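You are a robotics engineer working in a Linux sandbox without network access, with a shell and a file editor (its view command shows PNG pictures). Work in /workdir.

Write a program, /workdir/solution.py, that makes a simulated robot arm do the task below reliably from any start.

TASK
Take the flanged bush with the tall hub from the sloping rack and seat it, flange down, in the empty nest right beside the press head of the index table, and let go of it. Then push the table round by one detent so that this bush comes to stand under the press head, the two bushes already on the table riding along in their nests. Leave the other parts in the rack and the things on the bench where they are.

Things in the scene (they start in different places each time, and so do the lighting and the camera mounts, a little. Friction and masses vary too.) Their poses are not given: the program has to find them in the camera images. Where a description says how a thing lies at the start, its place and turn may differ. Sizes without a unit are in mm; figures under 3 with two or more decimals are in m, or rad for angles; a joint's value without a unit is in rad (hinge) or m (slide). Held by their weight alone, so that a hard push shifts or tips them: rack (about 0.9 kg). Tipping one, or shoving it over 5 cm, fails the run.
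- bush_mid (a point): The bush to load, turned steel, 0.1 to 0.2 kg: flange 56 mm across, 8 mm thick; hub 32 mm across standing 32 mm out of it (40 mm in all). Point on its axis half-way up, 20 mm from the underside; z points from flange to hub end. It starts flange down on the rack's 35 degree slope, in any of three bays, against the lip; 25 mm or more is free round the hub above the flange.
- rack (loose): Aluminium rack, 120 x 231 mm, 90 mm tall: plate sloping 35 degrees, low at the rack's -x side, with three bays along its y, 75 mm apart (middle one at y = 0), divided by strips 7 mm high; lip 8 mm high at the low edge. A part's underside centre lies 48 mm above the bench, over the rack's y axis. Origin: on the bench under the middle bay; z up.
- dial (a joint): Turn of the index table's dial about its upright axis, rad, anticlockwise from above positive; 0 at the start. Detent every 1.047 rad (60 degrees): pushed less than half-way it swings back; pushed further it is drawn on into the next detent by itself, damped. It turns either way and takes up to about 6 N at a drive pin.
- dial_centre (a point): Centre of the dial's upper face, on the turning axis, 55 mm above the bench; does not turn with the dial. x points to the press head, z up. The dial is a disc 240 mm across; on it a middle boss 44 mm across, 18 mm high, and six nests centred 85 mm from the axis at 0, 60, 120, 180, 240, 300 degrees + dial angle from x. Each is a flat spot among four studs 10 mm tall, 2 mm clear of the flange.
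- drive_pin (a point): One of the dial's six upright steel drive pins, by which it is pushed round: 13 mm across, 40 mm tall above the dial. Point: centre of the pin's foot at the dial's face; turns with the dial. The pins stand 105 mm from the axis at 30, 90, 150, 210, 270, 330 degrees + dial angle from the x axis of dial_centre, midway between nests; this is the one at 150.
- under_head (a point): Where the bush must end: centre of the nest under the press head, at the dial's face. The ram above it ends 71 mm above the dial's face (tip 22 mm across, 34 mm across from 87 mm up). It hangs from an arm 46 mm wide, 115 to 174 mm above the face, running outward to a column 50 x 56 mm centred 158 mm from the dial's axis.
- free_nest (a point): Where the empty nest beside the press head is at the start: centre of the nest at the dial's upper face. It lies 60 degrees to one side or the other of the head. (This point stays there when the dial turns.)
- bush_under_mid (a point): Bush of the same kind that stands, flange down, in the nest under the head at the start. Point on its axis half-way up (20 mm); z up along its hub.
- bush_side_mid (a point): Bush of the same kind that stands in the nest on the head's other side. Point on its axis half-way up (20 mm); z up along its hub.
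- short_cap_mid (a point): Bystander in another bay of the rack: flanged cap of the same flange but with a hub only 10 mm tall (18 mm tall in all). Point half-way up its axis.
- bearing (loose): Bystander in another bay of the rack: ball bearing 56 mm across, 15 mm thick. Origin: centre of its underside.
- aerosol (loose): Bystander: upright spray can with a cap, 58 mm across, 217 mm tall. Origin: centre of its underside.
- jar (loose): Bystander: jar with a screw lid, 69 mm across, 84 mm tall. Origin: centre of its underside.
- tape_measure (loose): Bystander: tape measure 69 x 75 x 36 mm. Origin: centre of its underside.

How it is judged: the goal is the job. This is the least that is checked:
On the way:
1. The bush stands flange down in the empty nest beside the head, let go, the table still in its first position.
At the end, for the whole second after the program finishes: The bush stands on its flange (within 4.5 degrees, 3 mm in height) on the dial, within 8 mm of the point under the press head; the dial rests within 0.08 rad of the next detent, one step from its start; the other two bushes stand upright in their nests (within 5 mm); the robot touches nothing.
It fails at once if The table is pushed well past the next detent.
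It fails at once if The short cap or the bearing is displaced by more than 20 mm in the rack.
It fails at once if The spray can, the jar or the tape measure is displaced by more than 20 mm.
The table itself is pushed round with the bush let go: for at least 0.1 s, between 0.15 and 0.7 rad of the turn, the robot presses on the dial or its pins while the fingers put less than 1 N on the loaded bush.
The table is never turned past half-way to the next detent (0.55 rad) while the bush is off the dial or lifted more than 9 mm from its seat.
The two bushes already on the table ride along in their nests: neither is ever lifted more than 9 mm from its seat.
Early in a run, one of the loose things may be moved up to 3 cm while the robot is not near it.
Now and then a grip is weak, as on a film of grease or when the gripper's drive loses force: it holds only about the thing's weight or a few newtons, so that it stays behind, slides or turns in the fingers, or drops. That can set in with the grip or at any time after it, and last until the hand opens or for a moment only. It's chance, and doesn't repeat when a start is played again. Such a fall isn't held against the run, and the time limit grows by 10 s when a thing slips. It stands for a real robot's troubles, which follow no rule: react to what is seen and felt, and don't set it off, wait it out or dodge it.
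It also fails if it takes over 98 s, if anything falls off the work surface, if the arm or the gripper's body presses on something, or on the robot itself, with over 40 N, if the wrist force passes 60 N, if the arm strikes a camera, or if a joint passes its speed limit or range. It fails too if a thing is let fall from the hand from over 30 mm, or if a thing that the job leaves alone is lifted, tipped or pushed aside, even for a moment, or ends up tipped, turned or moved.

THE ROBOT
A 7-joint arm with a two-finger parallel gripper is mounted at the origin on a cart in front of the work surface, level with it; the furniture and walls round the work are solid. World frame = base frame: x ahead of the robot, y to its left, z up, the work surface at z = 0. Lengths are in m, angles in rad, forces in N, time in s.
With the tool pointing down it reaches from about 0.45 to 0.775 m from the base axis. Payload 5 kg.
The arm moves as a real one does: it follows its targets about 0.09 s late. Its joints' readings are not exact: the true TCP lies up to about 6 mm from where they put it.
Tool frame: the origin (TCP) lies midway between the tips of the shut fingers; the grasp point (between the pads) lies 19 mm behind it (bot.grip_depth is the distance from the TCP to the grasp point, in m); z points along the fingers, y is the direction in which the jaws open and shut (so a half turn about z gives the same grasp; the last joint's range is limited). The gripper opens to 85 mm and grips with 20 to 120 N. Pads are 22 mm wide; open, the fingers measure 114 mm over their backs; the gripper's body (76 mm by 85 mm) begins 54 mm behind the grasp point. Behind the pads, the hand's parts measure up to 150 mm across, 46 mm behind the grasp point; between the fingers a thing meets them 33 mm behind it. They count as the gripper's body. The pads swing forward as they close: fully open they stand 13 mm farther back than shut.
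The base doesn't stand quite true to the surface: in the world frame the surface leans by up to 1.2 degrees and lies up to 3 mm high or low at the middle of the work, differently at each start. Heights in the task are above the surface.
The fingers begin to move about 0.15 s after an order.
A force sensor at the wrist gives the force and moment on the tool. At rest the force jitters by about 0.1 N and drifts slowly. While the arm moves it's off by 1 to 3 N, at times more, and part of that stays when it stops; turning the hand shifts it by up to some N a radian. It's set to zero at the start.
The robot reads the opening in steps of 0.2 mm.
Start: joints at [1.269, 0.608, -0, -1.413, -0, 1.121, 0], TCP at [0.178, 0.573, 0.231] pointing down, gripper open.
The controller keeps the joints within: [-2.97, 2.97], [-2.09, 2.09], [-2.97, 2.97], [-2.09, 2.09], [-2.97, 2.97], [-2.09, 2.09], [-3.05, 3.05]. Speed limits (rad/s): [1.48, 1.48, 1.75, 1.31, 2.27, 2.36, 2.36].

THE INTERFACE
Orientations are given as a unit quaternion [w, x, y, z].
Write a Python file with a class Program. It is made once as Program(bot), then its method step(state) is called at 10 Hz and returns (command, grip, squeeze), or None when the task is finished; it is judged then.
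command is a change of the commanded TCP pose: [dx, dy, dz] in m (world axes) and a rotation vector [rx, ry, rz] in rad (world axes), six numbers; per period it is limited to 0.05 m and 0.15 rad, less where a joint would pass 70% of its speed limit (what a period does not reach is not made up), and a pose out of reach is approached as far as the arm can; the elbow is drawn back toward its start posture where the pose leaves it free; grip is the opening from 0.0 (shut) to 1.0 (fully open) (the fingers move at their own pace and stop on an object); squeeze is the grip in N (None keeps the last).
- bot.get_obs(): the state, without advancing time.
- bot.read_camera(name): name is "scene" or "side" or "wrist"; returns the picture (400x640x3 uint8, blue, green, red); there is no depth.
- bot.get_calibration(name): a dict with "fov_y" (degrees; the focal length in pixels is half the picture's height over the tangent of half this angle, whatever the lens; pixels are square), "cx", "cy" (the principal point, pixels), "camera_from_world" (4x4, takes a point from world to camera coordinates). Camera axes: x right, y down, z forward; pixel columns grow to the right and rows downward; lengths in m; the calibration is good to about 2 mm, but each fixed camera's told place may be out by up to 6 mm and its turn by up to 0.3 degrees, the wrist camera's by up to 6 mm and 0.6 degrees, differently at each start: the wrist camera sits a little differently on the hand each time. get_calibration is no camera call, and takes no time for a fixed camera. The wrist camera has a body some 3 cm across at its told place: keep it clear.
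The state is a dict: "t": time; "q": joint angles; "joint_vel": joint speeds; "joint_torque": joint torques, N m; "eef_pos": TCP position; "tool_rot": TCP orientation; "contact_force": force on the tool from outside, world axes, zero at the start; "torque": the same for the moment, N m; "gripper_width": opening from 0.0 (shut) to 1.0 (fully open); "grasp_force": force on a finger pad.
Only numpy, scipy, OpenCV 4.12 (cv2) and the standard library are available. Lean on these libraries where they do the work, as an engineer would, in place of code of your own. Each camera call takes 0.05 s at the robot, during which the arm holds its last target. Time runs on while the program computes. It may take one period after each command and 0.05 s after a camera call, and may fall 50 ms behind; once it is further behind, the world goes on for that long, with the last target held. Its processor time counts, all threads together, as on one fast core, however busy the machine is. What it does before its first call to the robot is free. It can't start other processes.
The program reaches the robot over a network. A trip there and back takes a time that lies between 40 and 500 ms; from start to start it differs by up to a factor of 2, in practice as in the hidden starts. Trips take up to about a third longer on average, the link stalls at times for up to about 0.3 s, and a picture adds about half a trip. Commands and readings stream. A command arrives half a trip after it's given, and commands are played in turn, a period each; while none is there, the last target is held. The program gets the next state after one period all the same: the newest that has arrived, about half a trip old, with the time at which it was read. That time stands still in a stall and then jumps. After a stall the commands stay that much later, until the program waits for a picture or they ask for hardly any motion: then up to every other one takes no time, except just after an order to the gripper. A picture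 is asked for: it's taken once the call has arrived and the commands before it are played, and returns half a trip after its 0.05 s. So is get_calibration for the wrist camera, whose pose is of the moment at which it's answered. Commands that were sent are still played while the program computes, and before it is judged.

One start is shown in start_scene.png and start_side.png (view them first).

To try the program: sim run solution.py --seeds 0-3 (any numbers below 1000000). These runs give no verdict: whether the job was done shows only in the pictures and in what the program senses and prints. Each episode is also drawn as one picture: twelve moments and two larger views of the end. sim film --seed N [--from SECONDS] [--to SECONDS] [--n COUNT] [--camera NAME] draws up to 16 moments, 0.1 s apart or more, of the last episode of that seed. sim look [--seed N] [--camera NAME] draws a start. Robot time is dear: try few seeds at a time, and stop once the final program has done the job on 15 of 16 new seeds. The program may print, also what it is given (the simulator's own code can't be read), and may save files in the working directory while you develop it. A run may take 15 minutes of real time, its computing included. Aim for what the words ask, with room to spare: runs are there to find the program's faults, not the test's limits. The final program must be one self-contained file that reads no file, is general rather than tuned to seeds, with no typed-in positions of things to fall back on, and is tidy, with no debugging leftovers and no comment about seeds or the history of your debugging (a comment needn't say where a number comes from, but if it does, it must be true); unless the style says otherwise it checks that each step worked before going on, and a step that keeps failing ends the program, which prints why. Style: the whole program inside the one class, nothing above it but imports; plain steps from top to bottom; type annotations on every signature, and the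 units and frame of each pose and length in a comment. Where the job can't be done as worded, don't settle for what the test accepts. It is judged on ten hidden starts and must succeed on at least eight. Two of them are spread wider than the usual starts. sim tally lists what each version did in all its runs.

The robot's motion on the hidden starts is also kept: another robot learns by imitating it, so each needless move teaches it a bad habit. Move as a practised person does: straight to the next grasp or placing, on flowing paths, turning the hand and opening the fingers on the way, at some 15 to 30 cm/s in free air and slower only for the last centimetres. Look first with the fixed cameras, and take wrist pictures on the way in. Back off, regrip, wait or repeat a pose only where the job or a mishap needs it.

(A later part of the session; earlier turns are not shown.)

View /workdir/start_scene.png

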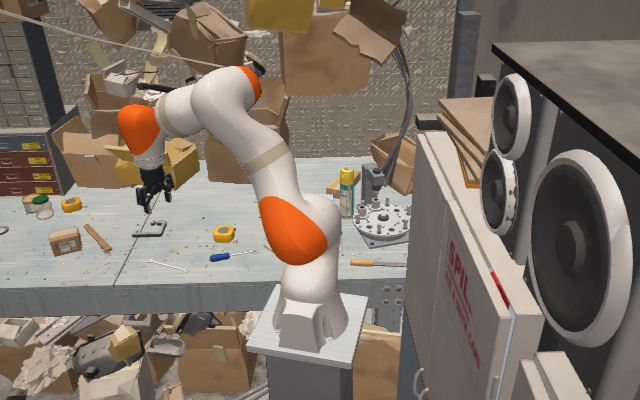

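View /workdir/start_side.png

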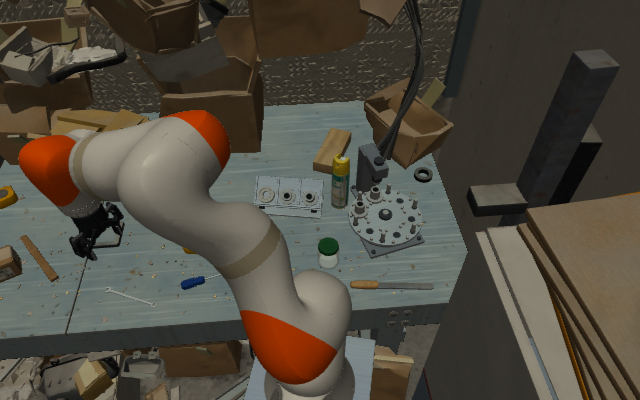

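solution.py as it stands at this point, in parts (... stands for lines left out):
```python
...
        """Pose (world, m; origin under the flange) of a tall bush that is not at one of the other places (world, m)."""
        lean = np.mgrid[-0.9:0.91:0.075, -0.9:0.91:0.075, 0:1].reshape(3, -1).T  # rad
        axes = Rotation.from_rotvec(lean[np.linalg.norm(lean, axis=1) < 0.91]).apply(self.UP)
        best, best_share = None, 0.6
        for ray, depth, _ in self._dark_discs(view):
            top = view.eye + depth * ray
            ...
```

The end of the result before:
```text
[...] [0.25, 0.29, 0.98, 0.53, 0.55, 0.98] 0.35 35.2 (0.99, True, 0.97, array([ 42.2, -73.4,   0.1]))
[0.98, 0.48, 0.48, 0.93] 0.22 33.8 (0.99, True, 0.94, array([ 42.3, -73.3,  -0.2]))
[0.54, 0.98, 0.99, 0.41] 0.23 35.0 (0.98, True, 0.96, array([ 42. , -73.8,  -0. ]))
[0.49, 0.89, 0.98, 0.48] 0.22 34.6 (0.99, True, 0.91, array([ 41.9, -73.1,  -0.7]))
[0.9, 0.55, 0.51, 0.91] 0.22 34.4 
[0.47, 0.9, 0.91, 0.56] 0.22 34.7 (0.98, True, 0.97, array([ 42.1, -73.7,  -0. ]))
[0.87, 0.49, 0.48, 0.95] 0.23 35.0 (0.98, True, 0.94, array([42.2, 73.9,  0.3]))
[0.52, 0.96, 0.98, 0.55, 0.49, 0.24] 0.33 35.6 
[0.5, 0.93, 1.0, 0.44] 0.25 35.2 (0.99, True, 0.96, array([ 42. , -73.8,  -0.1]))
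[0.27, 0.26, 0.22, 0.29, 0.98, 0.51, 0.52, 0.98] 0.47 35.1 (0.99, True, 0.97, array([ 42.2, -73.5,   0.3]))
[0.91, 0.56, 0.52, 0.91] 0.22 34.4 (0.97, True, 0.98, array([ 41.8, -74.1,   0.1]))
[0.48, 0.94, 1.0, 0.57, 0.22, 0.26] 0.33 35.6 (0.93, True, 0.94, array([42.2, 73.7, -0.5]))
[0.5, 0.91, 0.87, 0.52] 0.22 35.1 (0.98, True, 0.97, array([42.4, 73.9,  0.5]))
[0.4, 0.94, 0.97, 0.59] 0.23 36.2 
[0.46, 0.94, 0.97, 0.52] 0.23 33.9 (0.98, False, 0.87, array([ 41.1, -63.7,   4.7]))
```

```bash
cd /workdir; sed -i 's/best, best_share = None, 0.6$/best, best_share = None, 0.65/' solution.py; awk 'length>120{print FILENAME": "FNR": "length}' solution.py; wc -l solution.py; sed -n 1,400p solution.py
```

```bash
cd /workdir; sed -n '400,$p' solution.py
```

```text
826 solution.py
from collections.abc import Callable, Generator
from itertools import accumulate, combinations, product
from types import SimpleNamespace
from typing import Any

import cv2
import numpy as np
from numpy.typing import ArrayLike
from scipy.interpolate import BSpline
from scipy.optimize import least_squares
from scipy.spatial.transform import Rotation


class Program:
    """Loads the tall bush from the rack into the free nest, then pushes the table on by one detent.

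    Lengths are in m, angles in rad, forces in N. A pose is a 4x4 matrix. "World" is the robot's base frame;
    the dial frame is that of dial_centre; the bush frame has its origin under the flange and z along the hub;
    in the tool frame the wrist camera sits on the +x side. Steps are generators: one command for each period.
    """

    UP = np.array([0.0, 0.0, 1.0])
    DOWN = np.diag([1.0, -1.0, -1.0, 1.0])  # tool pointing down in a z-up frame, camera on that frame's +x side

    DETENT = np.pi / 3  # rad
    DIAL_HEIGHT = 0.055  # m above the bench
    NEST_CIRCLE, PIN_CIRCLE = 0.085, 0.105  # m from the dial's axis
    BUSH_HEIGHT, CAP_HEIGHT, BORE_RADIUS = 0.040, 0.018, 0.010  # m

    # The press as boxes (dial frame, m): ram, arm with its knob, column; lower corner, then upper corner.
    PRESS = np.array([[(0.068, -0.017, 0.071), (0.102, 0.017, 0.115)],
                      [(0.058, -0.023, 0.115), (0.186, 0.023, 0.195)],
                      [(0.130, -0.028, -0.055), (0.186, 0.028, 0.174)]])
    # The room's fixed furniture as boxes (world, m): cabinet with its bracket, posts, side wall, back of the bench.
    ROOM = np.array([[(-1.0, -1.0, 0.0), (0.150, -0.272, 0.63)], [(-1.0, -1.0, 0.0), (0.220, -0.360, 0.90)],
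                     [(-1.0, -1.0, 0.0), (1.500, -0.545, 1.50)], [(0.84, -1.0, 0.0), (1.500, 1.000, 1.50)]])
    # The hand as balls (tool frame, m; centre, radius): fingers, knuckles, body, wrist, camera, held bush.
    HAND = np.array([(0, 0.028, -0.014, 0.015), (0, 0.044, -0.045, 0.018), (0, 0.052, -0.070, 0.018),
                     (0, -0.028, -0.014, 0.015), (0, -0.044, -0.045, 0.018), (0, -0.052, -0.070, 0.018),
                     (0, 0.052, -0.095, 0.019), (0, -0.052, -0.095, 0.019), (0, 0, -0.105, 0.046),
                     (0, 0, -0.140, 0.044), (0, 0, -0.180, 0.048), (0, 0, -0.220, 0.060), (0, 0, -0.300, 0.095),
                     (0.068, -0.005, -0.142, 0.026), (0, 0, 0.005, 0.030)])

    # The arm: each joint's axis, the length (m) along z that follows it, and its speed limit (rad/s).
    AXES = np.array([(0, 0, 1), (0, 1, 0), (0, 0, 1), (0, -1, 0), (0, 0, 1), (0, 1, 0), (0, 0, 1)], float)
    LINKS = np.array([0.36, 0.0, 0.42, 0.0, 0.40, 0.0, 0.2994])
    JOINT_SPEEDS = np.array([1.48, 1.48, 1.75, 1.31, 2.27, 2.36, 2.36])

    CELL, CORNER, CELLS = 0.004, np.array([0.25, -0.6]), (175, 300)  # plan views: cell and corner (world, m), size

    SPEED, TURN_RATE, ACCELERATION = 0.26, 1.15, 0.7  # m/s, rad/s and m/s^2 in free air
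    SQUEEZE = 20.0  # N; light, so that the hub slides in the pads if the flange lands early
    BUMP, JAM = 12.0, 22.0  # N at the wrist that count as running into something, and as too much for the dial
    STROKE = 0.085  # m, the gripper's full opening
    HOVER = 0.058  # m from the dial's face up to the carried flange, clear of pins and hubs
    TRIES = 4

    def __init__(self, bot: Any) -> None:
        self.bot = bot
        self.state = bot.get_obs()
        self.tool = self._tool_now()  # commanded TCP pose, world, m
        self.opening = self.STROKE  # commanded, m
        self.posture = np.array(self.state["q"])  # joint angles that the controller draws the elbow back to, rad
        self.lens = bot.get_calibration("wrist")
        self.mount = np.linalg.inv(self.lens["camera_from_world"] @ self.tool)  # wrist camera, tool frame, m
        self.mount_checked = False
        self.can = None  # foot of the spray can, world, m
        self.dial = None  # dial frame at the start, world, m
        self.side = 0  # +1 if the free nest lies anticlockwise of the press head, -1 if clockwise
        self.trouble_at = None  # TCP pose at which a move was last cut short, world, m
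        self.script = self._job()

    def step(self, state: dict) -> tuple[np.ndarray, float, float] | None:
        self.state = state
        try:
            return next(self.script, None)
        except RuntimeError as reason:
            print(f"Stopped: {reason}")
            return None

    # ------------------------------------------------------------------ the job

    def _job(self) -> Generator:
        place = yield from self._survey()  # where to look for the bush, world, m
        for _ in range(self.TRIES):
            bush = yield from self._locate_bush(place)
            if self._is_seated(bush):
                break
            self.trouble_at = None
            held = yield from self._pick(bush)
            if held is not None and (yield from self._lower_into_nest(held)) and (yield from self._let_go()):
                break
            place = (self.tool if self.trouble_at is None else self.trouble_at) @ self.DOWN
            if self.tool[2, 3] < 0.11:  # the fingers may still be round something
                yield from self._set_fingers(0.058)
        else:
            raise RuntimeError(f"the bush is not in its nest after {self.TRIES} tries")

        for _ in range(self.TRIES):
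            yield from self._push_table()
            if (yield from self._table_went_on()):
                print("Done: the table has carried the bush under the press head.")
                return
            print("The table swung back.")
        raise RuntimeError(f"the table has not gone on to the next detent after {self.TRIES} pushes")

    def _survey(self) -> Generator:
        """Find can, index table and rack; returns the rack's pose (world, m).

        The arm hides part of the bench from the side camera, so the wrist camera looks on the way in.
        """
        calibration = self.bot.get_calibration("side")
        side_view = self._view(self.bot.read_camera("side"), calibration,
                               np.linalg.inv(calibration["camera_from_world"]))
        self.can = self._find_can(side_view)
        if self.can is None:
            raise RuntimeError("the spray can, which the hand must pass, is not to be seen")
        table = self._find_dial(side_view)
        for bearing in (0.42, 0.0, -0.42):  # rad about the base, sweeping across the bench
            # The press stands beyond the dial, so the hand tips farther outward while that is being sought.
            tip, reach = (0.17, 0.46) if table else (0.33, 0.49)  # rad; m from the base axis
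            outlook = self._pose(Rotation.from_rotvec([0, -tip, 0]), (reach, 0, 0.29))
            yield from self._move([self._turn(bearing) @ outlook @ self.DOWN])
            view = yield from self._look()
            self._track_can(view)
            table = self._find_dial(view) or table
            if table:
                self.dial, self.side = table
                racks = self._find_racks(view) + self._find_racks(side_view)
                if racks:
                    return max(racks, key=lambda rack: rack[0])[1]
        raise RuntimeError("the rack is not to be seen" if table else "the index table is not to be seen")

    def _locate_bush(self, place: np.ndarray) -> Generator:
        """Look down on a place (pose in the world, m) for the bush; returns its pose (world, m)."""
        taken = self._apply(self.dial, self._polar(self.NEST_CIRCLE, np.array([0, -self.side * self.DETENT])))
        for height in (0.18, 0.30):  # of the TCP, world, m; from higher up the camera sees farther round
            rise = [self._raised(self.tool, 0.17 - self.tool[2, 3])] if self.tool[2, 3] < 0.14 else []
            self.opening = max(self.opening, 0.058)
            yield from self._move(self._route(rise, self._plan_look(place, height)))
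            view = yield from self._look()
            self._track_can(view)
            bush = self._find_bush(view, taken)
            if bush is not None:
                if np.linalg.norm((bush - self.dial)[:2, 3]) < 0.12:
                    self._refine_dial(view, self.side * np.arange(2, 5))
                return bush
        raise RuntimeError("the bush is not to be seen standing hub up")

    def _pick(self, bush: np.ndarray) -> Generator:
        """Grip the hub of the bush (pose in the world, m); returns its pose in the tool frame (m), or None."""
        grasp, held = self._plan_grasp(bush)
        self.opening = 0.058
        way_in = [grasp @ self._turn(0.0, (0, 0, -back)) for back in (0.07, 0.035, 0.0)]
        if not (yield from self._move(way_in, arrive=0.05, stop_if=self._bump_watch())):
            print("The hand met something on its way to the bush.")
            return None
        yield from self._set_fingers(0.0)
        if not self._holding():
            print("The fingers did not close on the hub.")
            return None
        return held

    def _lower_into_nest(self, held: np.ndarray) -> Generator:
        """Carry the bush (pose in the tool frame, m) to the free nest and down between its studs; True if there."""
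        nest, _ = self._plan_seat(held)
        hover = self._raised(self.dial @ nest @ np.linalg.inv(held), self.HOVER)
        way = self._route([self._raised(self.tool, 0.10)], hover, swell=0.02)
        for _ in range(self.TRIES):
            if not (yield from self._move(way, leave=0.08, stop_if=lambda: not self._holding())):
                break
            # Bush and dial are measured in one picture, so errors of the arm and the camera mount drop out.
            view = yield from self._look()
            if not self._holding():
                break
            before, held = held, self._find_held(view, held)
            if held is None:
                print("The bush is not to be made out between the fingers.")
                held, way = before, [self._raised(self.tool, 0.01)]
                continue
            if not self._refine_dial(view, self.side * np.arange(1, 5)):
                raise RuntimeError("the dial is not to be made out from above the nest")
            if before[:3, 2] @ held[:3, 2] < np.cos(0.12):
                print("The bush has turned in the fingers.")
                nest, _ = self._plan_seat(held)
                way = [self._raised(self.dial @ nest @ np.linalg.inv(held), self.HOVER)]
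                continue
            seat = self._raised(self.dial @ nest @ np.linalg.inv(held), 0.0005)
            bumped = self._bump_watch()
            way = [self._raised(seat, height) for height in (0.04, 0.025, 0.0)]
            if (yield from self._move(way, arrive=0.015, stop_if=lambda: bumped() or not self._holding())):
                return True
            if not self._holding():
                break
            print("The bush did not go down into the nest.")
            way = [self._raised(seat, self.HOVER)]
        else:
            raise RuntimeError(f"the bush has not gone into the nest after {self.TRIES} tries")
        print("The bush has slipped out of the fingers.")
        return False

    def _let_go(self) -> Generator:
        """Open the fingers and rise over the hub; True if the bush is then seen seated."""
        yield from self._set_fingers(0.052)
        yield from self._move([self._raised(self.tool, 0.05)], leave=0.08)
        if self._sees_seated((yield from self._look())):
            return True
        print("The bush is not seen seated in the nest.")
        return False

    def _push_table(self) -> Generator:
        """With the fingers shut, push a drive pin on the robot's side past half-way; the detent does the rest."""
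        poses = self._plan_push()
        self.opening = 0.0
        jammed = self._bump_watch(self.JAM)
        if not (yield from self._move(self._route([], poses[0], swell=0.01) + poses[1:], creep=0.08, stop_if=jammed)):
            print("The hand met too much resistance at the drive pin.")
            yield from self._move([self._raised(self.tool, 0.06), poses[-1]])

    def _table_went_on(self) -> Generator:
        """True if the dial rests in the next detent, with an empty nest where the bush was; False if in the first."""
        start = self.dial
        for _ in range(self.TRIES):
            view = yield from self._look()
            found = self._refine_dial(view, self.side * np.arange(1, 4))
            if found and start[:3, 0] @ self.dial[:3, 0] > np.cos(0.06):
                if self._spots(view, self.dial)[self.side] > 0.3:
                    return True
                if self._sees_seated(view):
                    return False
            self.dial = start
            yield from self._move([self._plan_look(start @ self._turn(self.side * 1.6, (-0.05, 0, 0)), 0.28)])
        raise RuntimeError("the dial is not to be seen resting in a detent")

    # ------------------------------------------------------------------ moving and feeling

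    def _tool_now(self) -> np.ndarray:
        """TCP pose as last read (world, m)."""
        return self._pose(Rotation.from_quat(self.state["tool_rot"], scalar_first=True), self.state["eef_pos"])

    def _command(self, pose: np.ndarray) -> tuple[np.ndarray, float, float]:
        """One period's command, taking the TCP on to a pose (world, m)."""
        turn = Rotation.from_matrix(pose[:3, :3] @ self.tool[:3, :3].T).as_rotvec()
        change, self.tool = np.r_[pose[:3, 3] - self.tool[:3, 3], turn], pose
        return change, self.opening / self.STROKE, self.SQUEEZE

    def _move(self, waypoints: list[np.ndarray], leave: float = SPEED, arrive: float = SPEED, creep: float = SPEED,
              stop_if: Callable[[], bool] | None = None) -> Generator:
        """Follow a smooth curve along waypoints (TCP poses, world, m) to the last; False if stop_if cut it short.

        Speeds (m/s): leave at the start, arrive at the end, creep wherever the TCP is down among the drive pins.
        """
        curve = self._spline(self._coordinates(np.array([self.tool, *waypoints])))
        knots = np.linspace(0, 1, 251)
        points = curve(knots) * np.repeat([1, self.SPEED / self.TURN_RATE], 3)  # turns counted as lengths, m
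        steps = np.diff(points, axis=0)
        lengths = np.maximum(np.linalg.norm(steps[:, :3], axis=1), np.linalg.norm(steps[:, 3:], axis=1)) + 1e-9
        gone, whole = np.cumsum(lengths) - lengths / 2, lengths.sum()  # m
        bends = np.linalg.norm(np.gradient(steps[:, :3] / lengths[:, None], gone, axis=0), axis=1)  # 1/m
        limits = np.minimum.reduce([
            np.full(len(gone), self.SPEED), leave + 5 * gone, arrive + 3 * (whole - gone),
            creep + 4 * np.maximum(points[1:, 2] - self.DIAL_HEIGHT - 0.035, 0),
            np.sqrt(self.ACCELERATION * np.minimum(1 / (bends + 1e-3), 2 * np.minimum(gone, whole - gone)))])
        clock = np.r_[0, np.cumsum(lengths / limits)]  # s
        rates = self._joint_rates(self._poses(curve(knots[::5])), clock[::5])
        limits /= np.maximum(1.0, np.repeat(rates, 5) / 0.55)  # the controller drops motion beyond 70%
        speeds = np.sqrt((limits ** 2 + 2 * self.ACCELERATION * np.abs(gone[:, None] - gone)).min(1))
        times = np.r_[0, np.cumsum(lengths / speeds)]  # s
        progress = np.interp(np.linspace(0, times[-1], int(times[-1] / 0.1) + 2)[1:], times, knots)
        track, corrected_at = self._poses(curve(knots)), self.state["t"]  # world, m; s
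        for pose in self._poses(curve(progress)):
            now = self._tool_now()
            if stop_if and stop_if():
                self.trouble_at = now
                for _ in range(10):  # the commands already sent are still played
                    if np.linalg.norm(self.state["eef_pos"] - self.tool[:3, 3]) > 0.002:
                        yield self._command(self.tool)
                return False
            strays = np.linalg.norm(track[:, :3, 3] - now[:3, 3], axis=1)  # m
            if strays.min() > 0.008 and self.state["t"] > corrected_at + 0.8:  # make up motion that was dropped
                nearest, corrected_at = track[strays.argmin()], self.state["t"]
                self.tool = self._pose(Rotation.from_matrix(now[:3, :3] @ nearest[:3, :3].T @ self.tool[:3, :3]),
                                       self.tool[:3, 3] + now[:3, 3] - nearest[:3, 3])
            yield self._command(pose)
        return True

    def _joint_rates(self, poses: np.ndarray, clock: np.ndarray) -> np.ndarray:
        """Highest joint speed, as a share of its limit, between TCP poses (world, m) passed at these times (s)."""
        joints, rates = np.array(self.state["q"]), []
        for goal, span in zip([poses[0], *poses], np.r_[0, 0, np.diff(clock)]):
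            frames = list(accumulate(Rotation.from_rotvec(self.AXES * joints[:, None]).as_matrix(), np.matmul))
            links = np.array(frames)[:, :, 2] * self.LINKS[:, None]  # world, m
            axes = np.einsum("jab,jb->ja", frames, self.AXES)
            jacobian = np.c_[np.cross(axes, np.cumsum(links[::-1], axis=0)[::-1]), axes].T
            miss = np.r_[goal[:3, 3] - links.sum(0),
                         Rotation.from_matrix(goal[:3, :3] @ (frames[-1] * [-1, -1, 1]).T).as_rotvec()]
            pull = 0.5 * span * (self.posture - joints) * [0, 1, 1, 1, 1, 1, 0]
            change = pull + np.linalg.lstsq(jacobian, miss - jacobian @ pull, rcond=0.003)[0]
            joints += change
            rates.append(np.abs(change / self.JOINT_SPEEDS).max() / max(span, 1e-6))
        return np.array(rates[2:])

    def _set_fingers(self, opening: float) -> Generator:
        """Open or close the fingers (m) with the arm at rest, and wait until they have done so."""
        self.opening = opening
        widths = [self.state["gripper_width"] * self.STROKE]  # m
        for _ in range(30):
            read_at = self.state["t"]
            yield self._command(self.tool)
            if self.state["t"] > read_at:
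                widths.append(self.state["gripper_width"] * self.STROKE)
                moved, still = abs(widths[-1] - widths[0]) > 0.004, abs(widths[-1] - widths[-2]) < 0.0007
                if abs(widths[-1] - opening) < 0.008 or (moved and still):
                    return

    def _holding(self) -> bool:
        """Whether the fingers are held apart by the hub."""
        return 0.020 < self.state["gripper_width"] * self.STROKE < 0.037

    def _bump_watch(self, force: float = BUMP) -> Callable[[], bool]:
        """A test for whether the wrist force has changed, since now, by more than a force (N)."""
        at_rest = np.array(self.state["contact_force"])
        return lambda: bool(np.linalg.norm(self.state["contact_force"] - at_rest) > force)

    def _look(self) -> Generator:
        """Take a wrist picture at the end of a move; returns its view.

        The first one that shows the open pads clearly also tells how the camera really sits on the hand.
        """
        yield self._command(self.tool)  # the arm follows a period late
        picture = self.bot.read_camera("wrist")
        self.state = self.bot.get_obs()
        for _ in range(10):
            if np.abs(self.state["joint_vel"]).max() < 0.025:
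                break
            yield self._command(self.tool)
        self.tool = self._tool_now()
        view = self._view(picture, self.lens, self.tool @ self.mount)
        if not self.mount_checked and self.state["gripper_width"] > 0.99:
            seen = self._find_pads(view, self.tool)
            if seen is not None:
                self.mount, self.mount_checked = np.linalg.inv(seen) @ self.tool @ self.mount, True
                view = self._view(picture, self.lens, self.tool @ self.mount)
        return view

    # ------------------------------------------------------------------ planning

    def _raised(self, pose: np.ndarray, height: float) -> np.ndarray:
        """A pose or stack of poses (world, m) moved straight up by height (m)."""
        return self._turn(0.0, height * self.UP) @ pose

    def _coordinates(self, poses: np.ndarray) -> np.ndarray:
        """TCP poses (world, m) as x, y, z (m), lean about x and y, and yaw (rad) within the last joint's one turn."""
        lean_x, lean_y, yaw = Rotation.from_matrix((poses @ self.DOWN)[..., :3, :3]).as_euler("XYZ").T
        bearing = np.arctan2(poses[..., 1, 3], poses[..., 0, 3])
        yaw = bearing + (yaw - bearing + np.pi) % (2 * np.pi) - np.pi
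        return np.concatenate([poses[..., :3, 3], np.stack([lean_x, lean_y, yaw], -1)], -1)

    def _poses(self, coordinates: np.ndarray) -> np.ndarray:
        """TCP poses (world, m) from their coordinates."""
        return self._pose(Rotation.from_euler("XYZ", coordinates[..., 3:]), coordinates[..., :3]) @ self.DOWN

    @staticmethod
    def _spline(points: np.ndarray) -> BSpline:
        """Smooth curve from the first row (at 0) to the last (at 1), drawn toward the rows between."""
        degree = min(3, len(points) - 1)
        return BSpline(np.r_[[0] * degree, np.linspace(0, 1, len(points) - degree + 1), [1] * degree], points, degree)

    def _route(self, lead: list[np.ndarray], goal: np.ndarray, swell: float = 0.0) -> list[np.ndarray]:
        """Waypoints (world, m) by the lead ones to a goal, bowed only as far as the obstacles demand.

        swell is the least that the middle of the way is raised (m).
        """
        ends = self._coordinates(np.array([self.tool, *lead, goal]))
        start, way = ends[-2], ends[-1] - ends[-2]
        weights = self._spline(np.eye(len(ends) + 3))(np.linspace(0, 1, 48))

        def between(bows: np.ndarray) -> np.ndarray:
            """The three middle waypoints; each has a shift (world, m) and a lead in the hand's turning."""
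            bows = bows.reshape(3, 4)
            shares = np.array([[0.25], [0.55], [0.85]]) + 5 * bows[:, 3:] * [0, 0, 0, 1, 1, 1]
            return start + shares * way + np.c_[bows[:, :2], np.abs(bows[:, 2]) + swell, np.zeros((3, 3))]

        def costs(bows: np.ndarray) -> np.ndarray:
            poses = self._poses(weights @ np.vstack([ends[:-1], between(bows), ends[-1]]))
            return np.r_[np.sqrt(self._strain(poses)), 0.5 * bows]

        inward = -goal[:2, 3] / np.hypot(*goal[:2, 3])
        guesses = [np.r_[bow / 2 * inward, rise / 2, 0, bow * inward, rise, 0, bow * inward + hook * way[:2], rise, 0]
                   for bow, hook, rise in product((0, 0.05, 0.10), (0, 0.15), (0, 0.08, 0.16))]
        guess = min(guesses, key=lambda bows: np.linalg.norm(costs(bows)))
        bows = least_squares(costs, guess, max_nfev=8, ftol=0.01).x if guess.any() else guess
        return [*lead, *self._poses(between(bows)), goal]

    def _plan_look(self, place: np.ndarray, height: float) -> np.ndarray:
        """TCP pose (world, m) pointing down from a height (m) on or near a place (pose in the world, m)."""
        spins, ahead, left = np.array(list(product(np.radians(np.arange(-180, 180, 15)),
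                                                   *[np.linspace(-0.08, 0.08, 5)] * 2))).T  # rad; m; m
        looks = self._turn(self._coordinates(place @ self.DOWN)[5] + spins,
                           np.c_[place[0, 3] + ahead, place[1, 3] + left, np.full(len(spins), height)]) @ self.DOWN
```

```text
                           np.c_[place[0, 3] + ahead, place[1, 3] + left, np.full(len(spins), height)]) @ self.DOWN
        return looks[np.argmin(self._strain(looks) + 0.02 * np.abs(spins) + 0.2 * np.hypot(ahead, left))]

    def _plan_grasp(self, bush: np.ndarray) -> tuple[np.ndarray, np.ndarray]:
        """TCP pose (world, m) that grips the bush (world, m), and the bush's pose in the tool frame (m).

        The hand is set askew to the hub, toward the camera's side. So it stands nearer upright over the slope,
        which keeps it in reach, and it leans away from the press when the bush is set upright.
        """
        bush = self._facing(bush[:3, 3], bush[:3, 2], bush[:3, 3] + self.UP)  # x up the slope
        spun = bush @ self._turn(np.radians(np.arange(-180, 180, 10)))
        choices = []
        for skew in np.radians(np.arange(5, 46, 5)):
            on_hub = self._pose(Rotation.from_rotvec([0, skew, 0]), (0, 0, 0.027))  # bush frame, m
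            grip = on_hub @ self.DOWN @ self._turn(0.0, (0, 0, 0.010))  # TCP, bush frame, m
            grasps, held = spun @ grip, np.linalg.inv(grip)
            turning = np.abs(self._coordinates(grasps)[:, 5] - self._coordinates(self.tool)[5])  # rad
            leaning = np.arccos(np.clip(-grasps[:, 2, 2], -1, 1))  # rad
            costs = (self._strain(grasps) + self._strain(grasps @ self._turn(0.0, (0, 0, -0.05)))
                     + self._plan_seat(held)[1] + 0.05 * abs(skew - 0.35) + 0.03 * leaning + 0.003 * turning)
            choices.append((costs.min(), grasps[costs.argmin()], held))
        return min(choices, key=lambda choice: choice[0])[1:]

    def _plan_seat(self, held: np.ndarray) -> tuple[np.ndarray, float]:
        """Best pose (dial frame, m) in the free nest for the held bush (tool frame, m), and its cost."""
        bearings = np.radians(np.arange(50, 171, 5))  # of the hand's camera side, from the dial's x axis
        nests = self._turn(self.side * bearings, self._polar(self.NEST_CIRCLE, self.side * self.DETENT))
        seats = self.dial @ nests @ np.linalg.inv(held)
        costs = self._strain(seats) + self._strain(self._raised(seats, self.HOVER)) + 0.02 * np.abs(bearings - 2.1)
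        return nests[costs.argmin()], costs.min()

    def _plan_push(self) -> list[np.ndarray]:
        """TCP poses (world, m) down behind the pin at 150 degrees, along its circle, and up to where the dial shows.

        The flat back of a finger meets the pin and turns with it: a finger's corner would catch on it.
        """
        # Angle (rad) from the dial's x axis toward the free nest's side, radius (m), height over the dial (m).
        way_in = [(2.94, self.PIN_CIRCLE, 0.085), (2.94, self.PIN_CIRCLE, 0.045), (2.91, self.PIN_CIRCLE, 0.02)]
        push = [(angle, self.PIN_CIRCLE, 0.02) for angle in np.linspace(2.82, 2.06, 9)]
        way_out = [(2.06, self.PIN_CIRCLE, 0.06), (2.06, 0.065, 0.14)]
        angles, radii, heights = np.array(way_in + push + way_out).T
        points = self._apply(self.dial, self._polar(radii, self.side * angles, heights))  # world, m
        outward = np.cross(self.UP, points[0]) / np.hypot(*points[0, :2])  # axis that leans the hand off the base
        camera_out, camera_in = np.minimum(angles, 2.33), np.minimum(angles, 2.75) - np.pi  # rad
        choices = []
        for bearings, lean in product((camera_out, camera_in), (0.0, 0.09, 0.18, 0.27)):
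            poses = self._pose(Rotation.from_rotvec(lean * outward), np.zeros(3)) @ self.dial
            poses = poses @ self._turn(self.side * bearings) @ self.DOWN
            poses[:, :3, 3] = points
            turning = np.abs(self._coordinates(poses[0])[5] - self._coordinates(self.tool)[5])  # rad
            choices.append((self._strain(poses, among_pins=False).max() + 0.03 * lean + 0.004 * turning, list(poses)))
        return min(choices, key=lambda choice: choice[0])[1]

    def _strain(self, poses: np.ndarray, among_pins: bool = True) -> np.ndarray:
        """For each TCP pose (world, m), a cost for being near an obstacle or hard for the arm to take."""
        def gap_to_boxes(centres: np.ndarray, radii: ArrayLike, boxes: np.ndarray) -> np.ndarray:
            beyond = np.maximum(boxes[:, 0] - centres[:, :, None], centres[:, :, None] - boxes[:, 1])
            return ((np.linalg.norm(np.maximum(beyond, 0), axis=-1)
                     + np.minimum(beyond.max(-1), 0)).min(-1) - radii).min(-1)

        def gap_to_posts(tops: np.ndarray, radius: float) -> np.ndarray:
            apart = balls[:, :, None] - tops
            beside, over = np.hypot(apart[..., 0], apart[..., 1]) - radius, apart[..., 2]
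            return ((np.hypot(np.maximum(beside, 0), np.maximum(over, 0))
                     + np.minimum(np.maximum(beside, over), 0)).min(-1) - sizes).min(-1)

        # The arm with its elbow up: shoulder 0.36 m high, upper arm 0.42 m, forearm 0.40 m, wrist to TCP 0.30 m.
        wrist = poses[:, :3, 3] - 0.30 * poses[:, :3, 2]  # world, m
        stretch = wrist - 0.36 * self.UP  # from the shoulder, m
        span = np.linalg.norm(stretch, axis=1)
        pitch = np.arccos(stretch[:, 2] / span) + np.arccos(np.clip((span ** 2 - 0.0164) / (0.8 * span), -1, 1))
        forearm = Rotation.from_euler("ZY", np.c_[np.arctan2(wrist[:, 1], wrist[:, 0]), pitch])
        elbow = wrist + forearm.apply([0, -0.046, -0.39])  # centre of its housing, world, m
        hand = Rotation.from_matrix(poses[:, :3, :3] * [-1, -1, 1])
        roll, bend, spin = np.abs((forearm.inv() * hand).as_euler("ZYZ")).T  # joints 5, 6 and 7, rad

        balls, sizes = self._apply(poses, self.HAND[:, :3]), self.HAND[:, 3]  # world, m
        pins = self._apply(self.dial, self._polar(self.PIN_CIRCLE, self.DETENT * (np.arange(6) + 0.5), 0.04))
        shortfalls = [  # m, or weighted as such
            0.035 - gap_to_posts(self.can + 0.217 * self.UP, 0.029),
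            among_pins * (0.003 - gap_to_posts(pins, 0.0065)),
            0.025 - gap_to_boxes(self._apply(np.linalg.inv(self.dial), balls), sizes, self.PRESS),
            0.030 - gap_to_boxes(balls, sizes, self.ROOM), 0.035 - gap_to_boxes(elbow[:, None], 0.078, self.ROOM),
            3 * (0.425 - span), 3 * (span - 0.78),
            0.12 * (0.35 - bend), 0.2 * (bend - 1.95), 0.2 * (roll - 2.3), 0.3 * (spin - 2.8)]
        return 100 * (np.maximum(shortfalls, 0) ** 2).sum(0)

    # ------------------------------------------------------------------ geometry

    @staticmethod
    def _pose(rotation: Rotation, position: ArrayLike) -> np.ndarray:
        """4x4 pose, or a stack of them, from a rotation and a position (m)."""
        matrix = rotation.as_matrix()
        pose = np.zeros(matrix.shape[:-2] + (4, 4))
        pose[..., :3, :3], pose[..., :3, 3], pose[..., 3, 3] = matrix, position, 1.0
        return pose

    def _turn(self, angle: ArrayLike, position: ArrayLike = (0.0, 0.0, 0.0)) -> np.ndarray:
        """Pose turned by angle (rad) about z and placed at position (m)."""
        return self._pose(Rotation.from_rotvec(np.multiply.outer(angle, self.UP)), position)

    @staticmethod
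    def _apply(matrix: np.ndarray, points: ArrayLike) -> np.ndarray:
        """Points (n x 3, m) taken through a pose or a projection, or through a stack of them."""
        return np.atleast_2d(points) @ np.swapaxes(matrix[..., :3, :3], -1, -2) + matrix[..., None, :3, 3]

    @staticmethod
    def _polar(radius: ArrayLike, angle: ArrayLike, height: ArrayLike = 0.0) -> np.ndarray:
        """Points (m) at a radius (m), angle (rad) and height (m) about a frame's z axis."""
        return np.stack(np.broadcast_arrays(radius * np.cos(angle), radius * np.sin(angle), height), -1)

    # ------------------------------------------------------------------ pictures

    def _view(self, picture: np.ndarray, calibration: dict, camera: np.ndarray) -> SimpleNamespace:
        """A picture with its gradients, seen from the camera pose (world, m)."""
        focal = picture.shape[0] / 2 / np.tan(np.radians(calibration["fov_y"]) / 2)  # pixels
        lens = np.array([[focal, 0, calibration["cx"]], [0, focal, calibration["cy"]], [0, 0, 1]])
        grey = cv2.GaussianBlur(cv2.cvtColor(picture, cv2.COLOR_BGR2GRAY).astype(np.float32), (0, 0), 0.7)
        slope = np.dstack(np.gradient(grey)[::-1])  # grey levels per pixel, along columns and rows
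        return SimpleNamespace(picture=picture, grey=grey, slope=slope, focal=focal, eye=camera[:3, 3],
                               projection=lens @ np.linalg.inv(camera)[:3])

    def _pixels(self, view: SimpleNamespace, pose: np.ndarray, points: ArrayLike) -> np.ndarray:
        """Pixels of points (m) given in the frame of a pose (world, m) or of a stack of poses."""
        seen = self._apply(view.projection @ pose, points)
        return seen[..., :2] / np.maximum(seen[..., 2:], 1e-3)

    @staticmethod
    def _sample(image: np.ndarray, pixels: np.ndarray) -> np.ndarray:
        """Interpolated values at pixels, zero outside the picture."""
        grid = np.atleast_3d(pixels.astype(np.float32)).reshape(len(pixels), -1, 2)
        return cv2.remap(image, grid, None, cv2.INTER_LINEAR).reshape(pixels.shape[:-1] + image.shape[2:])

    def _plan_view(self, view: SimpleNamespace, image: np.ndarray, height: float) -> np.ndarray:
        """The image redrawn on the level plane at height (world, m): columns along x, rows along y."""
        plane = np.array([[self.CELL, 0, self.CORNER[0]], [0, self.CELL, self.CORNER[1]], [0, 0, height], [0, 0, 1]])
        return cv2.warpPerspective(image, view.projection @ plane, self.CELLS,
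                                   flags=cv2.INTER_LINEAR | cv2.WARP_INVERSE_MAP)

    def _dark_discs(self, view: SimpleNamespace) -> list[tuple[np.ndarray, float, float]]:
        """Dark ellipses: sight ray (world, per m of depth), depth if it is a bore (m), how dark and round."""
        found = []
        for level in (25, 40, 55, 70, 90, 110):
            outlines, _ = cv2.findContours((view.grey < level).astype(np.uint8), cv2.RETR_LIST, cv2.CHAIN_APPROX_NONE)
            for outline in (outline for outline in outlines if 7 <= len(outline) <= 250):
                centre, (short, long), _ = cv2.fitEllipse(outline)
                misfit = abs(cv2.contourArea(outline) - np.pi / 4 * short * long)  # square pixels
                if not (short > 0.35 * long and misfit < 0.04 * short * long + 1.5):
                    continue
                ring = centre + self._polar(0.62 * long + 1.5, np.linspace(0, 2 * np.pi, 16))[:, :2]
                tones = self._sample(view.grey, np.vstack([centre, ring])) + 5
                inside, outside = tones[0], np.median(tones[1:])
                if inside < 0.5 * outside:
                    ray = np.linalg.solve(view.projection[:, :3], [*centre, 1.0])
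                    disc = ray, view.focal * 2 * self.BORE_RADIUS / (long + 1), (1 - inside / outside) * short / long
                    found.append((abs(level + 5 - (inside + outside) / 2), disc))
        discs = []
        for _, disc in sorted(found, key=lambda item: item[0]):  # the outline at half contrast has the true size
            if all(view.focal * np.linalg.norm(disc[0] - other[0]) > 3 for other in discs):
                discs.append(disc)
        return discs

    # ------------------------------------------------------------------ edge models
    # An edge model has a row for each point: position (m, the thing's frame), direction of the edge, and
    # +1 / -1 / 0 if the picture is brighter / darker / either on the edge's right, seen from the camera.
    # Sizes are those of the edges as they show in pictures, where chamfers shift them by up to a millimetre.

    def _arc(self, centre: ArrayLike, radius: float, sign: int, count: int,
             middle: float = 0.0, half: float = np.pi) -> np.ndarray:
        """Anticlockwise level arc (centre and radius in m) reaching half (rad) either way from middle (rad)."""
        angle = middle + half * np.linspace(-1, 1, 2 * count + 1)[1::2]
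        return np.c_[centre + self._polar(radius, angle), self._polar(1.0, angle + np.pi / 2), np.full(count, sign)]

    @staticmethod
    def _line(start: ArrayLike, end: ArrayLike, sign: int, count: int) -> np.ndarray:
        """Straight edge from start to end (m)."""
        along = np.subtract(end, start) / np.linalg.norm(np.subtract(end, start))
        return np.c_[np.linspace(start, end, count), np.tile([*along, sign], (count, 1))]

    def _pad_edges(self) -> np.ndarray:
        """Edges of the fully open finger pads (tool frame, m)."""
        edges = []
        for side in (1, -1):
            face, backing, tip = 0.0428 * side, 0.0443 * side, -0.0135  # rubber face, metal behind it, end
            edges += [self._line((0.007, face, tip), (-0.007, face, tip), side, 12),
                      self._line((0.0092, face + 0.0055 * side, tip), (0.0092, backing, tip), side, 8),
                      self._line((-0.011, face, tip - 0.005), (-0.011, face, tip - 0.018), side, 8),
                      self._line((0.011, backing, tip - 0.034), (0.011, backing, tip - 0.005), side, 12)]
        return np.vstack(edges)

    def _part_edges(self, height: float) -> np.ndarray:
        """Edges of a flanged part of this height (m); origin under the flange, camera on the +x side."""
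        hub, shoulder = (0, 0, height - 0.001), (0, 0, 0.0073)
        return np.vstack([
            self._arc((0, 0, height - 0.0002), self.BORE_RADIUS, 1, 24),
            self._arc(hub, 0.0154, 0, 14, 0.0, 1.3), self._arc(shoulder, 0.0164, 1, 12, 0.0, 1.2),
            self._arc(shoulder, 0.0277, 0, 20, 0.0, 1.2), self._arc((0, 0, 0), 0.0277, 0, 20, 0.0, 1.2),
            self._arc(shoulder, 0.0277, 0, 10, 1.9, 0.45), self._arc(shoulder, 0.0277, 0, 10, -1.9, 0.45),
            *(self._line((0.001, y, 0.011), (0.001, y, height - 0.003), 0, 8) for y in (-0.016, 0.016))])

    def _dial_edges(self, view: SimpleNamespace, dial: np.ndarray, empty: ArrayLike) -> np.ndarray:
        """Edges (dial frame, m) of the dial at a pose (world, m); empty lists the empty nests' numbers."""
        eye = self._apply(np.linalg.inv(dial), view.eye)[0]  # dial frame, m
        edges = [self._arc((0, 0, 0), 0.1191, -1, 60)]
        feet = [(np.zeros(3), 0.0208, 12)]  # boss and pins: centre, radius, number of points
        feet += [(pin, 0.0083, 8) for pin in self._polar(self.PIN_CIRCLE, self.DETENT * (np.arange(6) + 0.5))]
        for nest in self._polar(self.NEST_CIRCLE, self.DETENT * np.asarray(empty), 0.0003):
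            edges.append(self._arc(nest, 0.0119, 1, 24))
        for centre, radius, count in feet:
            edges.append(self._arc(centre, radius, 1, count, np.arctan2(*(eye - centre)[1::-1]), 1.3))
        return np.vstack(edges)

    def _edge_slopes(self, view: SimpleNamespace, pose: np.ndarray, edges: np.ndarray,
                     offsets: ArrayLike = (0.0,)) -> tuple[np.ndarray, np.ndarray, np.ndarray]:
        """Pixels and normals of the edges at a pose (world, m), and their contrast at offsets (pixels) across."""
        pixels = self._pixels(view, pose, edges[:, :3])
        along = self._pixels(view, pose, edges[:, :3] + 1e-4 * edges[:, 3:6]) - pixels
        normals = along[..., ::-1] * [-1, 1] / (np.linalg.norm(along, axis=-1, keepdims=True) + 1e-9)
        probes = pixels[..., None, :] + np.reshape(offsets, (-1, 1)) * normals[..., None, :]
        slopes = (self._sample(view.slope, probes) * normals[..., None, :]).sum(-1)
        return pixels, normals, np.where(edges[:, 6:] == 0, np.abs(slopes), slopes * edges[:, 6:])

    def _best_of(self, view: SimpleNamespace, poses: np.ndarray, edges: np.ndarray) -> np.ndarray:
        """Of a stack of poses (world, m), the one at which the edges lie best on the picture's."""
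        slopes = self._edge_slopes(view, poses, edges, (-0.8, 0.8))[2].max(-1)
        return poses[np.tanh(slopes / 10).mean(-1).argmax()]

    def _fit(self, view: SimpleNamespace, guess: np.ndarray, edges: np.ndarray, spread: ArrayLike,
             reaches: tuple[float, ...]) -> tuple[np.ndarray, float]:
        """Pose (world, m) that lays the edges on the picture's, and the share of them that were found there.

        spread is how far the guess may be out along (m) and about (rad) its own axes; reaches are the
        distances (pixels) to search across the edges, one for each round.
        """
        def posed(change: np.ndarray) -> np.ndarray:
            return guess @ self._pose(Rotation.from_rotvec((change * spread)[3:]), (change * spread)[:3])

        def across(change: np.ndarray) -> np.ndarray:
            return ((self._pixels(view, posed(change), edges[:, :3]) - targets) * normals).sum(-1)[found]

        def misses(change: np.ndarray) -> np.ndarray:
            miss = across(change) / soft
            return np.r_[soft * np.sign(miss) * np.sqrt(np.log1p(miss ** 2)), 0.5 * change]

        change, share = np.zeros(6), 0.0
        for reach in reaches:
            offsets = np.arange(-reach, reach + 0.1, 0.5)
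            pixels, normals, slopes = self._edge_slopes(view, posed(change), edges, offsets)
            peak = (slopes * np.exp(-(offsets / reach) ** 2))[:, 1:-1].argmax(1)
            before, at, after = (slopes[np.arange(len(edges)), peak + k] for k in range(3))
            bend = np.maximum(2 * at - before - after, 1e-3)
            shift = offsets[peak + 1] + 0.5 * np.clip((after - before) / (2 * bend), -1.5, 1.5)
            targets, found = pixels + shift[:, None] * normals, at > 2.5
            soft = reach / 3  # pixels; misses beyond this count for little
            change = least_squares(misses, change, max_nfev=8, ftol=1e-3).x
            share = np.sum(np.abs(across(change)) < max(0.8, soft)) / len(edges)
        return posed(change), share

    # ------------------------------------------------------------------ finding things

    def _find_pads(self, view: SimpleNamespace, tool: np.ndarray) -> np.ndarray | None:
        """Pose (world, m) at which the open hand appears in a wrist picture, near the tool pose (world, m)."""
        edges = self._pad_edges()
        shifts = np.mgrid[-9:10:1.5, -9:10:1.5, -9:10:3].reshape(3, -1).T / 1000  # tool frame, m
        guess = self._best_of(view, tool @ self._turn(np.zeros(len(shifts)), shifts), edges)
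        seen, share = self._fit(view, guess, edges, [0.005] * 3 + [0.001] * 3, (3, 2))
        return seen if share > 0.6 else None

    def _find_can(self, view: SimpleNamespace) -> np.ndarray | None:
        """Foot of the spray can (world, m): a yellow cap over a body with teal print."""
        hsv = cv2.cvtColor(view.picture, cv2.COLOR_BGR2HSV)
        cap = self._plan_view(view, cv2.inRange(hsv, (21, 150, 50), (35, 255, 255)), 0.18)
        body = self._plan_view(view, cv2.inRange(hsv, (75, 70, 25), (100, 255, 255)), 0.09)
        cap, body = (cv2.GaussianBlur(mask / np.float32(255), (0, 0), 0.02 / self.CELL) for mask in (cap, body))
        _, score, _, cell = cv2.minMaxLoc(cap * (body > 0.01))
        return np.r_[self.CORNER + self.CELL * np.array(cell), 0.0] if score > 0.25 else None

    def _track_can(self, view: SimpleNamespace) -> None:
        """Follow the spray can in a wrist picture that shows it, in case it has been moved."""
        foot = self._facing(self.can, self.UP, view.eye)
        flank = np.arccos(min(1.0, 0.029 / np.linalg.norm((view.eye - self.can)[:2])))  # rad
        edges = np.vstack([self._arc((0, 0, 0.003), 0.029, 1, 12, 0.0, 1.2)] + [
            self._line(self._polar(0.029, side * flank, 0.01), self._polar(0.029, side * flank, 0.13), side, 16)
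            for side in (1, -1)])
        shifts = np.mgrid[-40:41:2, -40:41:2, 0:1].reshape(3, -1).T / 1000  # m
        guess = self._best_of(view, foot @ self._turn(np.zeros(len(shifts)), shifts), edges)
        foot, share = self._fit(view, guess, edges, [0.005, 0.005, 0.001, 0.005, 0.005, 0.001], (4, 3))
        if share > 0.55:
            self.can = foot[:3, 3] * [1, 1, 0]

    def _find_dial(self, view: SimpleNamespace) -> tuple[np.ndarray, int] | None:
        """Pose of dial_centre (world, m) and the side of the free nest: +1 anticlockwise of the head, else -1."""
        plan = self._plan_view(view, view.grey, self.DIAL_HEIGHT).astype(np.uint8)
        half = int(0.118 / self.CELL)
        grid = np.dstack(np.meshgrid(*[np.arange(-half, half + 1) * self.CELL] * 2))  # about the axis, m
        disc = (np.linalg.norm(grid, axis=-1) <= 0.118).astype(np.uint8)
        radii = np.r_[0.022, [0.012] * 6, [0.008] * 6]  # of the dark marks: boss, nest spots, pin feet, m
        matches = []
        for angle in np.arange(0, self.DETENT, self.DETENT / 15):
            nests = angle + self.DETENT * np.arange(6)
            marks = np.vstack([np.zeros(3), self._polar(self.NEST_CIRCLE, nests),
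                               self._polar(self.PIN_CIRCLE, nests + self.DETENT / 2)])[:, :2]
            outside = (np.linalg.norm(grid[:, :, None] - marks, axis=-1) - radii).min(-1)
            pattern = np.uint8(255 * np.clip(outside / self.CELL + 0.5, 0, 1))
            scores = cv2.matchTemplate(plan, pattern, cv2.TM_CCOEFF_NORMED, mask=disc)
            _, score, _, cell = cv2.minMaxLoc(np.nan_to_num(scores, posinf=0, neginf=0))
            matches.append((score, angle, cell))
        score, angle, cell = max(matches)
        if score < 0.52:
            return None
        dial = self._turn(angle, np.r_[self.CORNER + self.CELL * (np.array(cell) + half), self.DIAL_HEIGHT])
        dial, _ = self._fit(view, dial, self._dial_edges(view, dial, range(6)),
                            [0.005, 0.005, 0.002, 0.002, 0.002, 0.05], (3, 2))

        # The two neighbouring nests that show no spot hold the bushes; the dark grey press stands at one of them.
        spots = self._spots(view, dial)
        first = int(np.argmin(spots + np.roll(spots, -1)))
        press = np.vstack([np.linspace((0.085, 0, 0.08), (0.085, 0, 0.14), 6),
                           np.linspace((0.135, 0, 0.02), (0.135, 0, 0.14), 8)])  # dial frame, m
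        choices = []
        for nest, side in ((first, -1), (first + 1, 1)):
            pose = dial @ self._turn(nest * self.DETENT)
            pixels = np.clip(self._pixels(view, pose, press), 0, np.array(view.grey.shape[::-1]) - 1)
            colours = self._sample(view.picture, pixels).astype(float)
            choices.append((np.mean(colours.mean(1) + 2 * np.ptp(colours, axis=1)), side, pose))
        _, side, pose = min(choices, key=lambda choice: choice[0])
        return pose, side

    def _spots(self, view: SimpleNamespace, dial: np.ndarray) -> np.ndarray:
        """How plainly each of the six nests shows the dark spot of an empty one (0 to 1); dial: world, m."""
        nests = dial @ self._turn(self.DETENT * np.arange(6))
        around = np.linspace(0, 2 * np.pi, 16, endpoint=False)
        inner, outer = (self._sample(view.grey, self._pixels(view, nests, self._polar(radius, around)
                                                             + [self.NEST_CIRCLE, 0, 0]))
                        for radius in (0.007, 0.019))
        return np.clip(1 - (np.quantile(inner, 0.9, axis=1) + 5) / (np.quantile(outer, 0.2, axis=1) + 5), 0, 1)

    def _find_racks(self, view: SimpleNamespace) -> list[tuple[float, np.ndarray]]:
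        """Pairs of bores like those of bush and cap: a score, and the pose (world, m) between them, x up the slope."""
        bores = []
        for ray, depth, score in self._dark_discs(view):
            level_depth = (0.072 - view.eye[2]) / ray[2]  # to the bores' mean height, m
            point = view.eye + level_depth * ray  # world, m
            if (score > 0.36 and 0.7 < depth / level_depth < 1.5 and np.linalg.norm(point - self.dial[:3, 3]) > 0.17
                    and 0.38 < np.hypot(*point[:2]) < 0.8):
                bores.append((score, point))
        racks = []
        for (score, one), (other_score, other) in combinations(bores, 2):
            if 0.055 < np.linalg.norm(one - other) < 0.165:
                middle, uphill = (one + other) / 2, np.cross(one - other, self.UP)
                uphill *= np.sign(uphill @ middle)
                racks.append((min(score, other_score), self._turn(np.arctan2(uphill[1], uphill[0]), middle)))
        return racks

    def _facing(self, origins: np.ndarray, axes: np.ndarray, eye: np.ndarray) -> np.ndarray:
        """Poses (world, m) at the origins with z along the axes and x on the side of the eye (world, m)."""
        y = np.cross(axes, eye - origins)
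        y /= np.linalg.norm(y, axis=-1, keepdims=True)
        return self._pose(Rotation.from_matrix(np.stack([np.cross(y, axes), y, axes], -1)), origins)

    def _find_bush(self, view: SimpleNamespace, others: np.ndarray) -> np.ndarray | None:
        """Pose (world, m; origin under the flange) of a tall bush that is not at one of the other places (world, m)."""
        lean = np.mgrid[-0.9:0.91:0.075, -0.9:0.91:0.075, 0:1].reshape(3, -1).T  # rad
        axes = Rotation.from_rotvec(lean[np.linalg.norm(lean, axis=1) < 0.91]).apply(self.UP)
        best, best_share = None, 0.65
        for ray, depth, _ in self._dark_discs(view):
            top = view.eye + depth * ray
            if not 0.0 < top[2] < 0.15 or np.linalg.norm(others[:, :2] - top[:2], axis=1).min() < 0.03:
                continue
            fits = []
            for height in (self.BUSH_HEIGHT, self.CAP_HEIGHT):
                edges = self._part_edges(height)
                poses = np.vstack([self._facing(view.eye + scale * depth * ray - height * axes, axes, view.eye)
                                   for scale in (0.94, 0.98, 1.02, 1.06)])
                fits.append(self._fit(view, self._best_of(view, poses, edges), edges,
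                                      [0.01] * 3 + [0.1, 0.1, 0.001], (3, 2, 1.5)))
            (pose, share), (_, cap_share) = fits
            if share > max(cap_share, best_share) and np.linalg.norm(others - pose[:3, 3], axis=1).min() > 0.03:
                best, best_share = pose, share
        if best is not None:  # depth is the least sure from straight above, but the bush cannot lie under the bench
            sunk = max(0.0, -self._apply(np.linalg.inv(self.dial), best[:3, 3])[0, 2] - self.DIAL_HEIGHT)  # m
            best[:3, 3] += sunk * (view.eye - best[:3, 3]) / (view.eye - best[:3, 3])[2]
        return best

    def _find_held(self, view: SimpleNamespace, expected: np.ndarray) -> np.ndarray | None:
        """Pose (tool frame, m) of the bush between the pads, where it may have slid or turned from the expected."""
        edges = self._part_edges(self.BUSH_HEIGHT)
        edges = edges[(edges[:, 0] > 0.003) | (edges[:, 2] > 0.038)]  # the fingers hide the rest
        turns, slides, shifts = np.mgrid[-40:41:2.5, -24:7:1.5, -7.5:8:1.5].reshape(3, -1)  # degrees; mm; mm
        hub = self._turn(0.0, (0, 0, 0.027))  # the point gripped, bush frame, m
        slips = hub @ self._pose(Rotation.from_rotvec(np.outer(np.radians(turns), [0, 1, 0])), np.zeros(3))
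        slips = slips @ self._turn(0 * turns, np.c_[shifts, 0 * turns, slides] / 1000) @ np.linalg.inv(hub)
        guess = self._best_of(view, self.tool @ expected @ slips, edges)
        bush, share = self._fit(view, guess, edges, [0.003, 0.001, 0.003, 0.005, 0.05, 0.001], (3, 2, 1.5))
        return np.linalg.inv(self.tool) @ bush if share > 0.5 else None

    def _sees_seated(self, view: SimpleNamespace) -> bool:
        """Whether the picture shows a bush seated in the free nest."""
        nest = self._apply(self.dial, self._polar(self.NEST_CIRCLE, self.side * self.DETENT))[0]  # world, m
        shifts = np.mgrid[-6:7, -6:7, -2:3:2].reshape(3, -1).T / 1000  # m
        edges = self._part_edges(self.BUSH_HEIGHT)
        poses = self._facing(nest, self.dial[:3, 2], view.eye) @ self._turn(np.zeros(len(shifts)), shifts)
        bush, share = self._fit(view, self._best_of(view, poses, edges), edges, [0.003] * 3 + [0.05] * 3, (3, 2, 1.5))
        return share > 0.5 and self._is_seated(bush)

    def _is_seated(self, bush: np.ndarray) -> bool:
        """Whether a bush pose (world, m) is upright and down in the free nest."""
        bush = np.linalg.inv(self.dial) @ bush  # dial frame
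        miss = bush[:3, 3] - self._polar(self.NEST_CIRCLE, self.side * self.DETENT)
        return bool(np.hypot(*miss[:2]) < 0.006 and abs(miss[2]) < 0.004 and bush[2, 2] > np.cos(0.09))

    def _refine_dial(self, view: SimpleNamespace, empty: ArrayLike) -> bool:
        """Measure the dial's pose anew in a wrist picture, given the empty nests' numbers; False if not found."""
        edges = self._dial_edges(view, self.dial, empty)
        u, v = self._pixels(view, self.dial, edges[:, :3]).T
        front, half = (0.036, 0.03) if self._holding() else (0.013, self.opening / 2 + 0.016)  # tool frame, m
        hand = self._pixels(view, self.tool, [(front, half, 0.0), (front, -half, 0.0), (0.011, 0, -0.03)])
        behind_hand = (v > hand[2, 1]) | ((v > hand[0, 1]) & (np.abs(u - hand[2, 0]) < np.ptp(hand[:, 0]) / 2))
        edges = edges[(u > 0) & (u < view.grey.shape[1]) & (v > 0) & ~behind_hand]
        if len(edges) < 40:
            return False
        grid = np.mgrid[-18:19:3, -18:19:3, -8:9:4, -40:41:20].reshape(4, -1).T / 1000  # dial frame: m, and rad
        guess = self._best_of(view, self.dial @ self._turn(grid[:, 3], grid[:, :3]), edges[::2])
        dial, share = self._fit(view, guess, edges, [0.005] * 3 + [0.01, 0.01, 0.03], (8, 5, 3, 2))
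        if share > 0.5:
            self.dial = dial
        return share > 0.5
```

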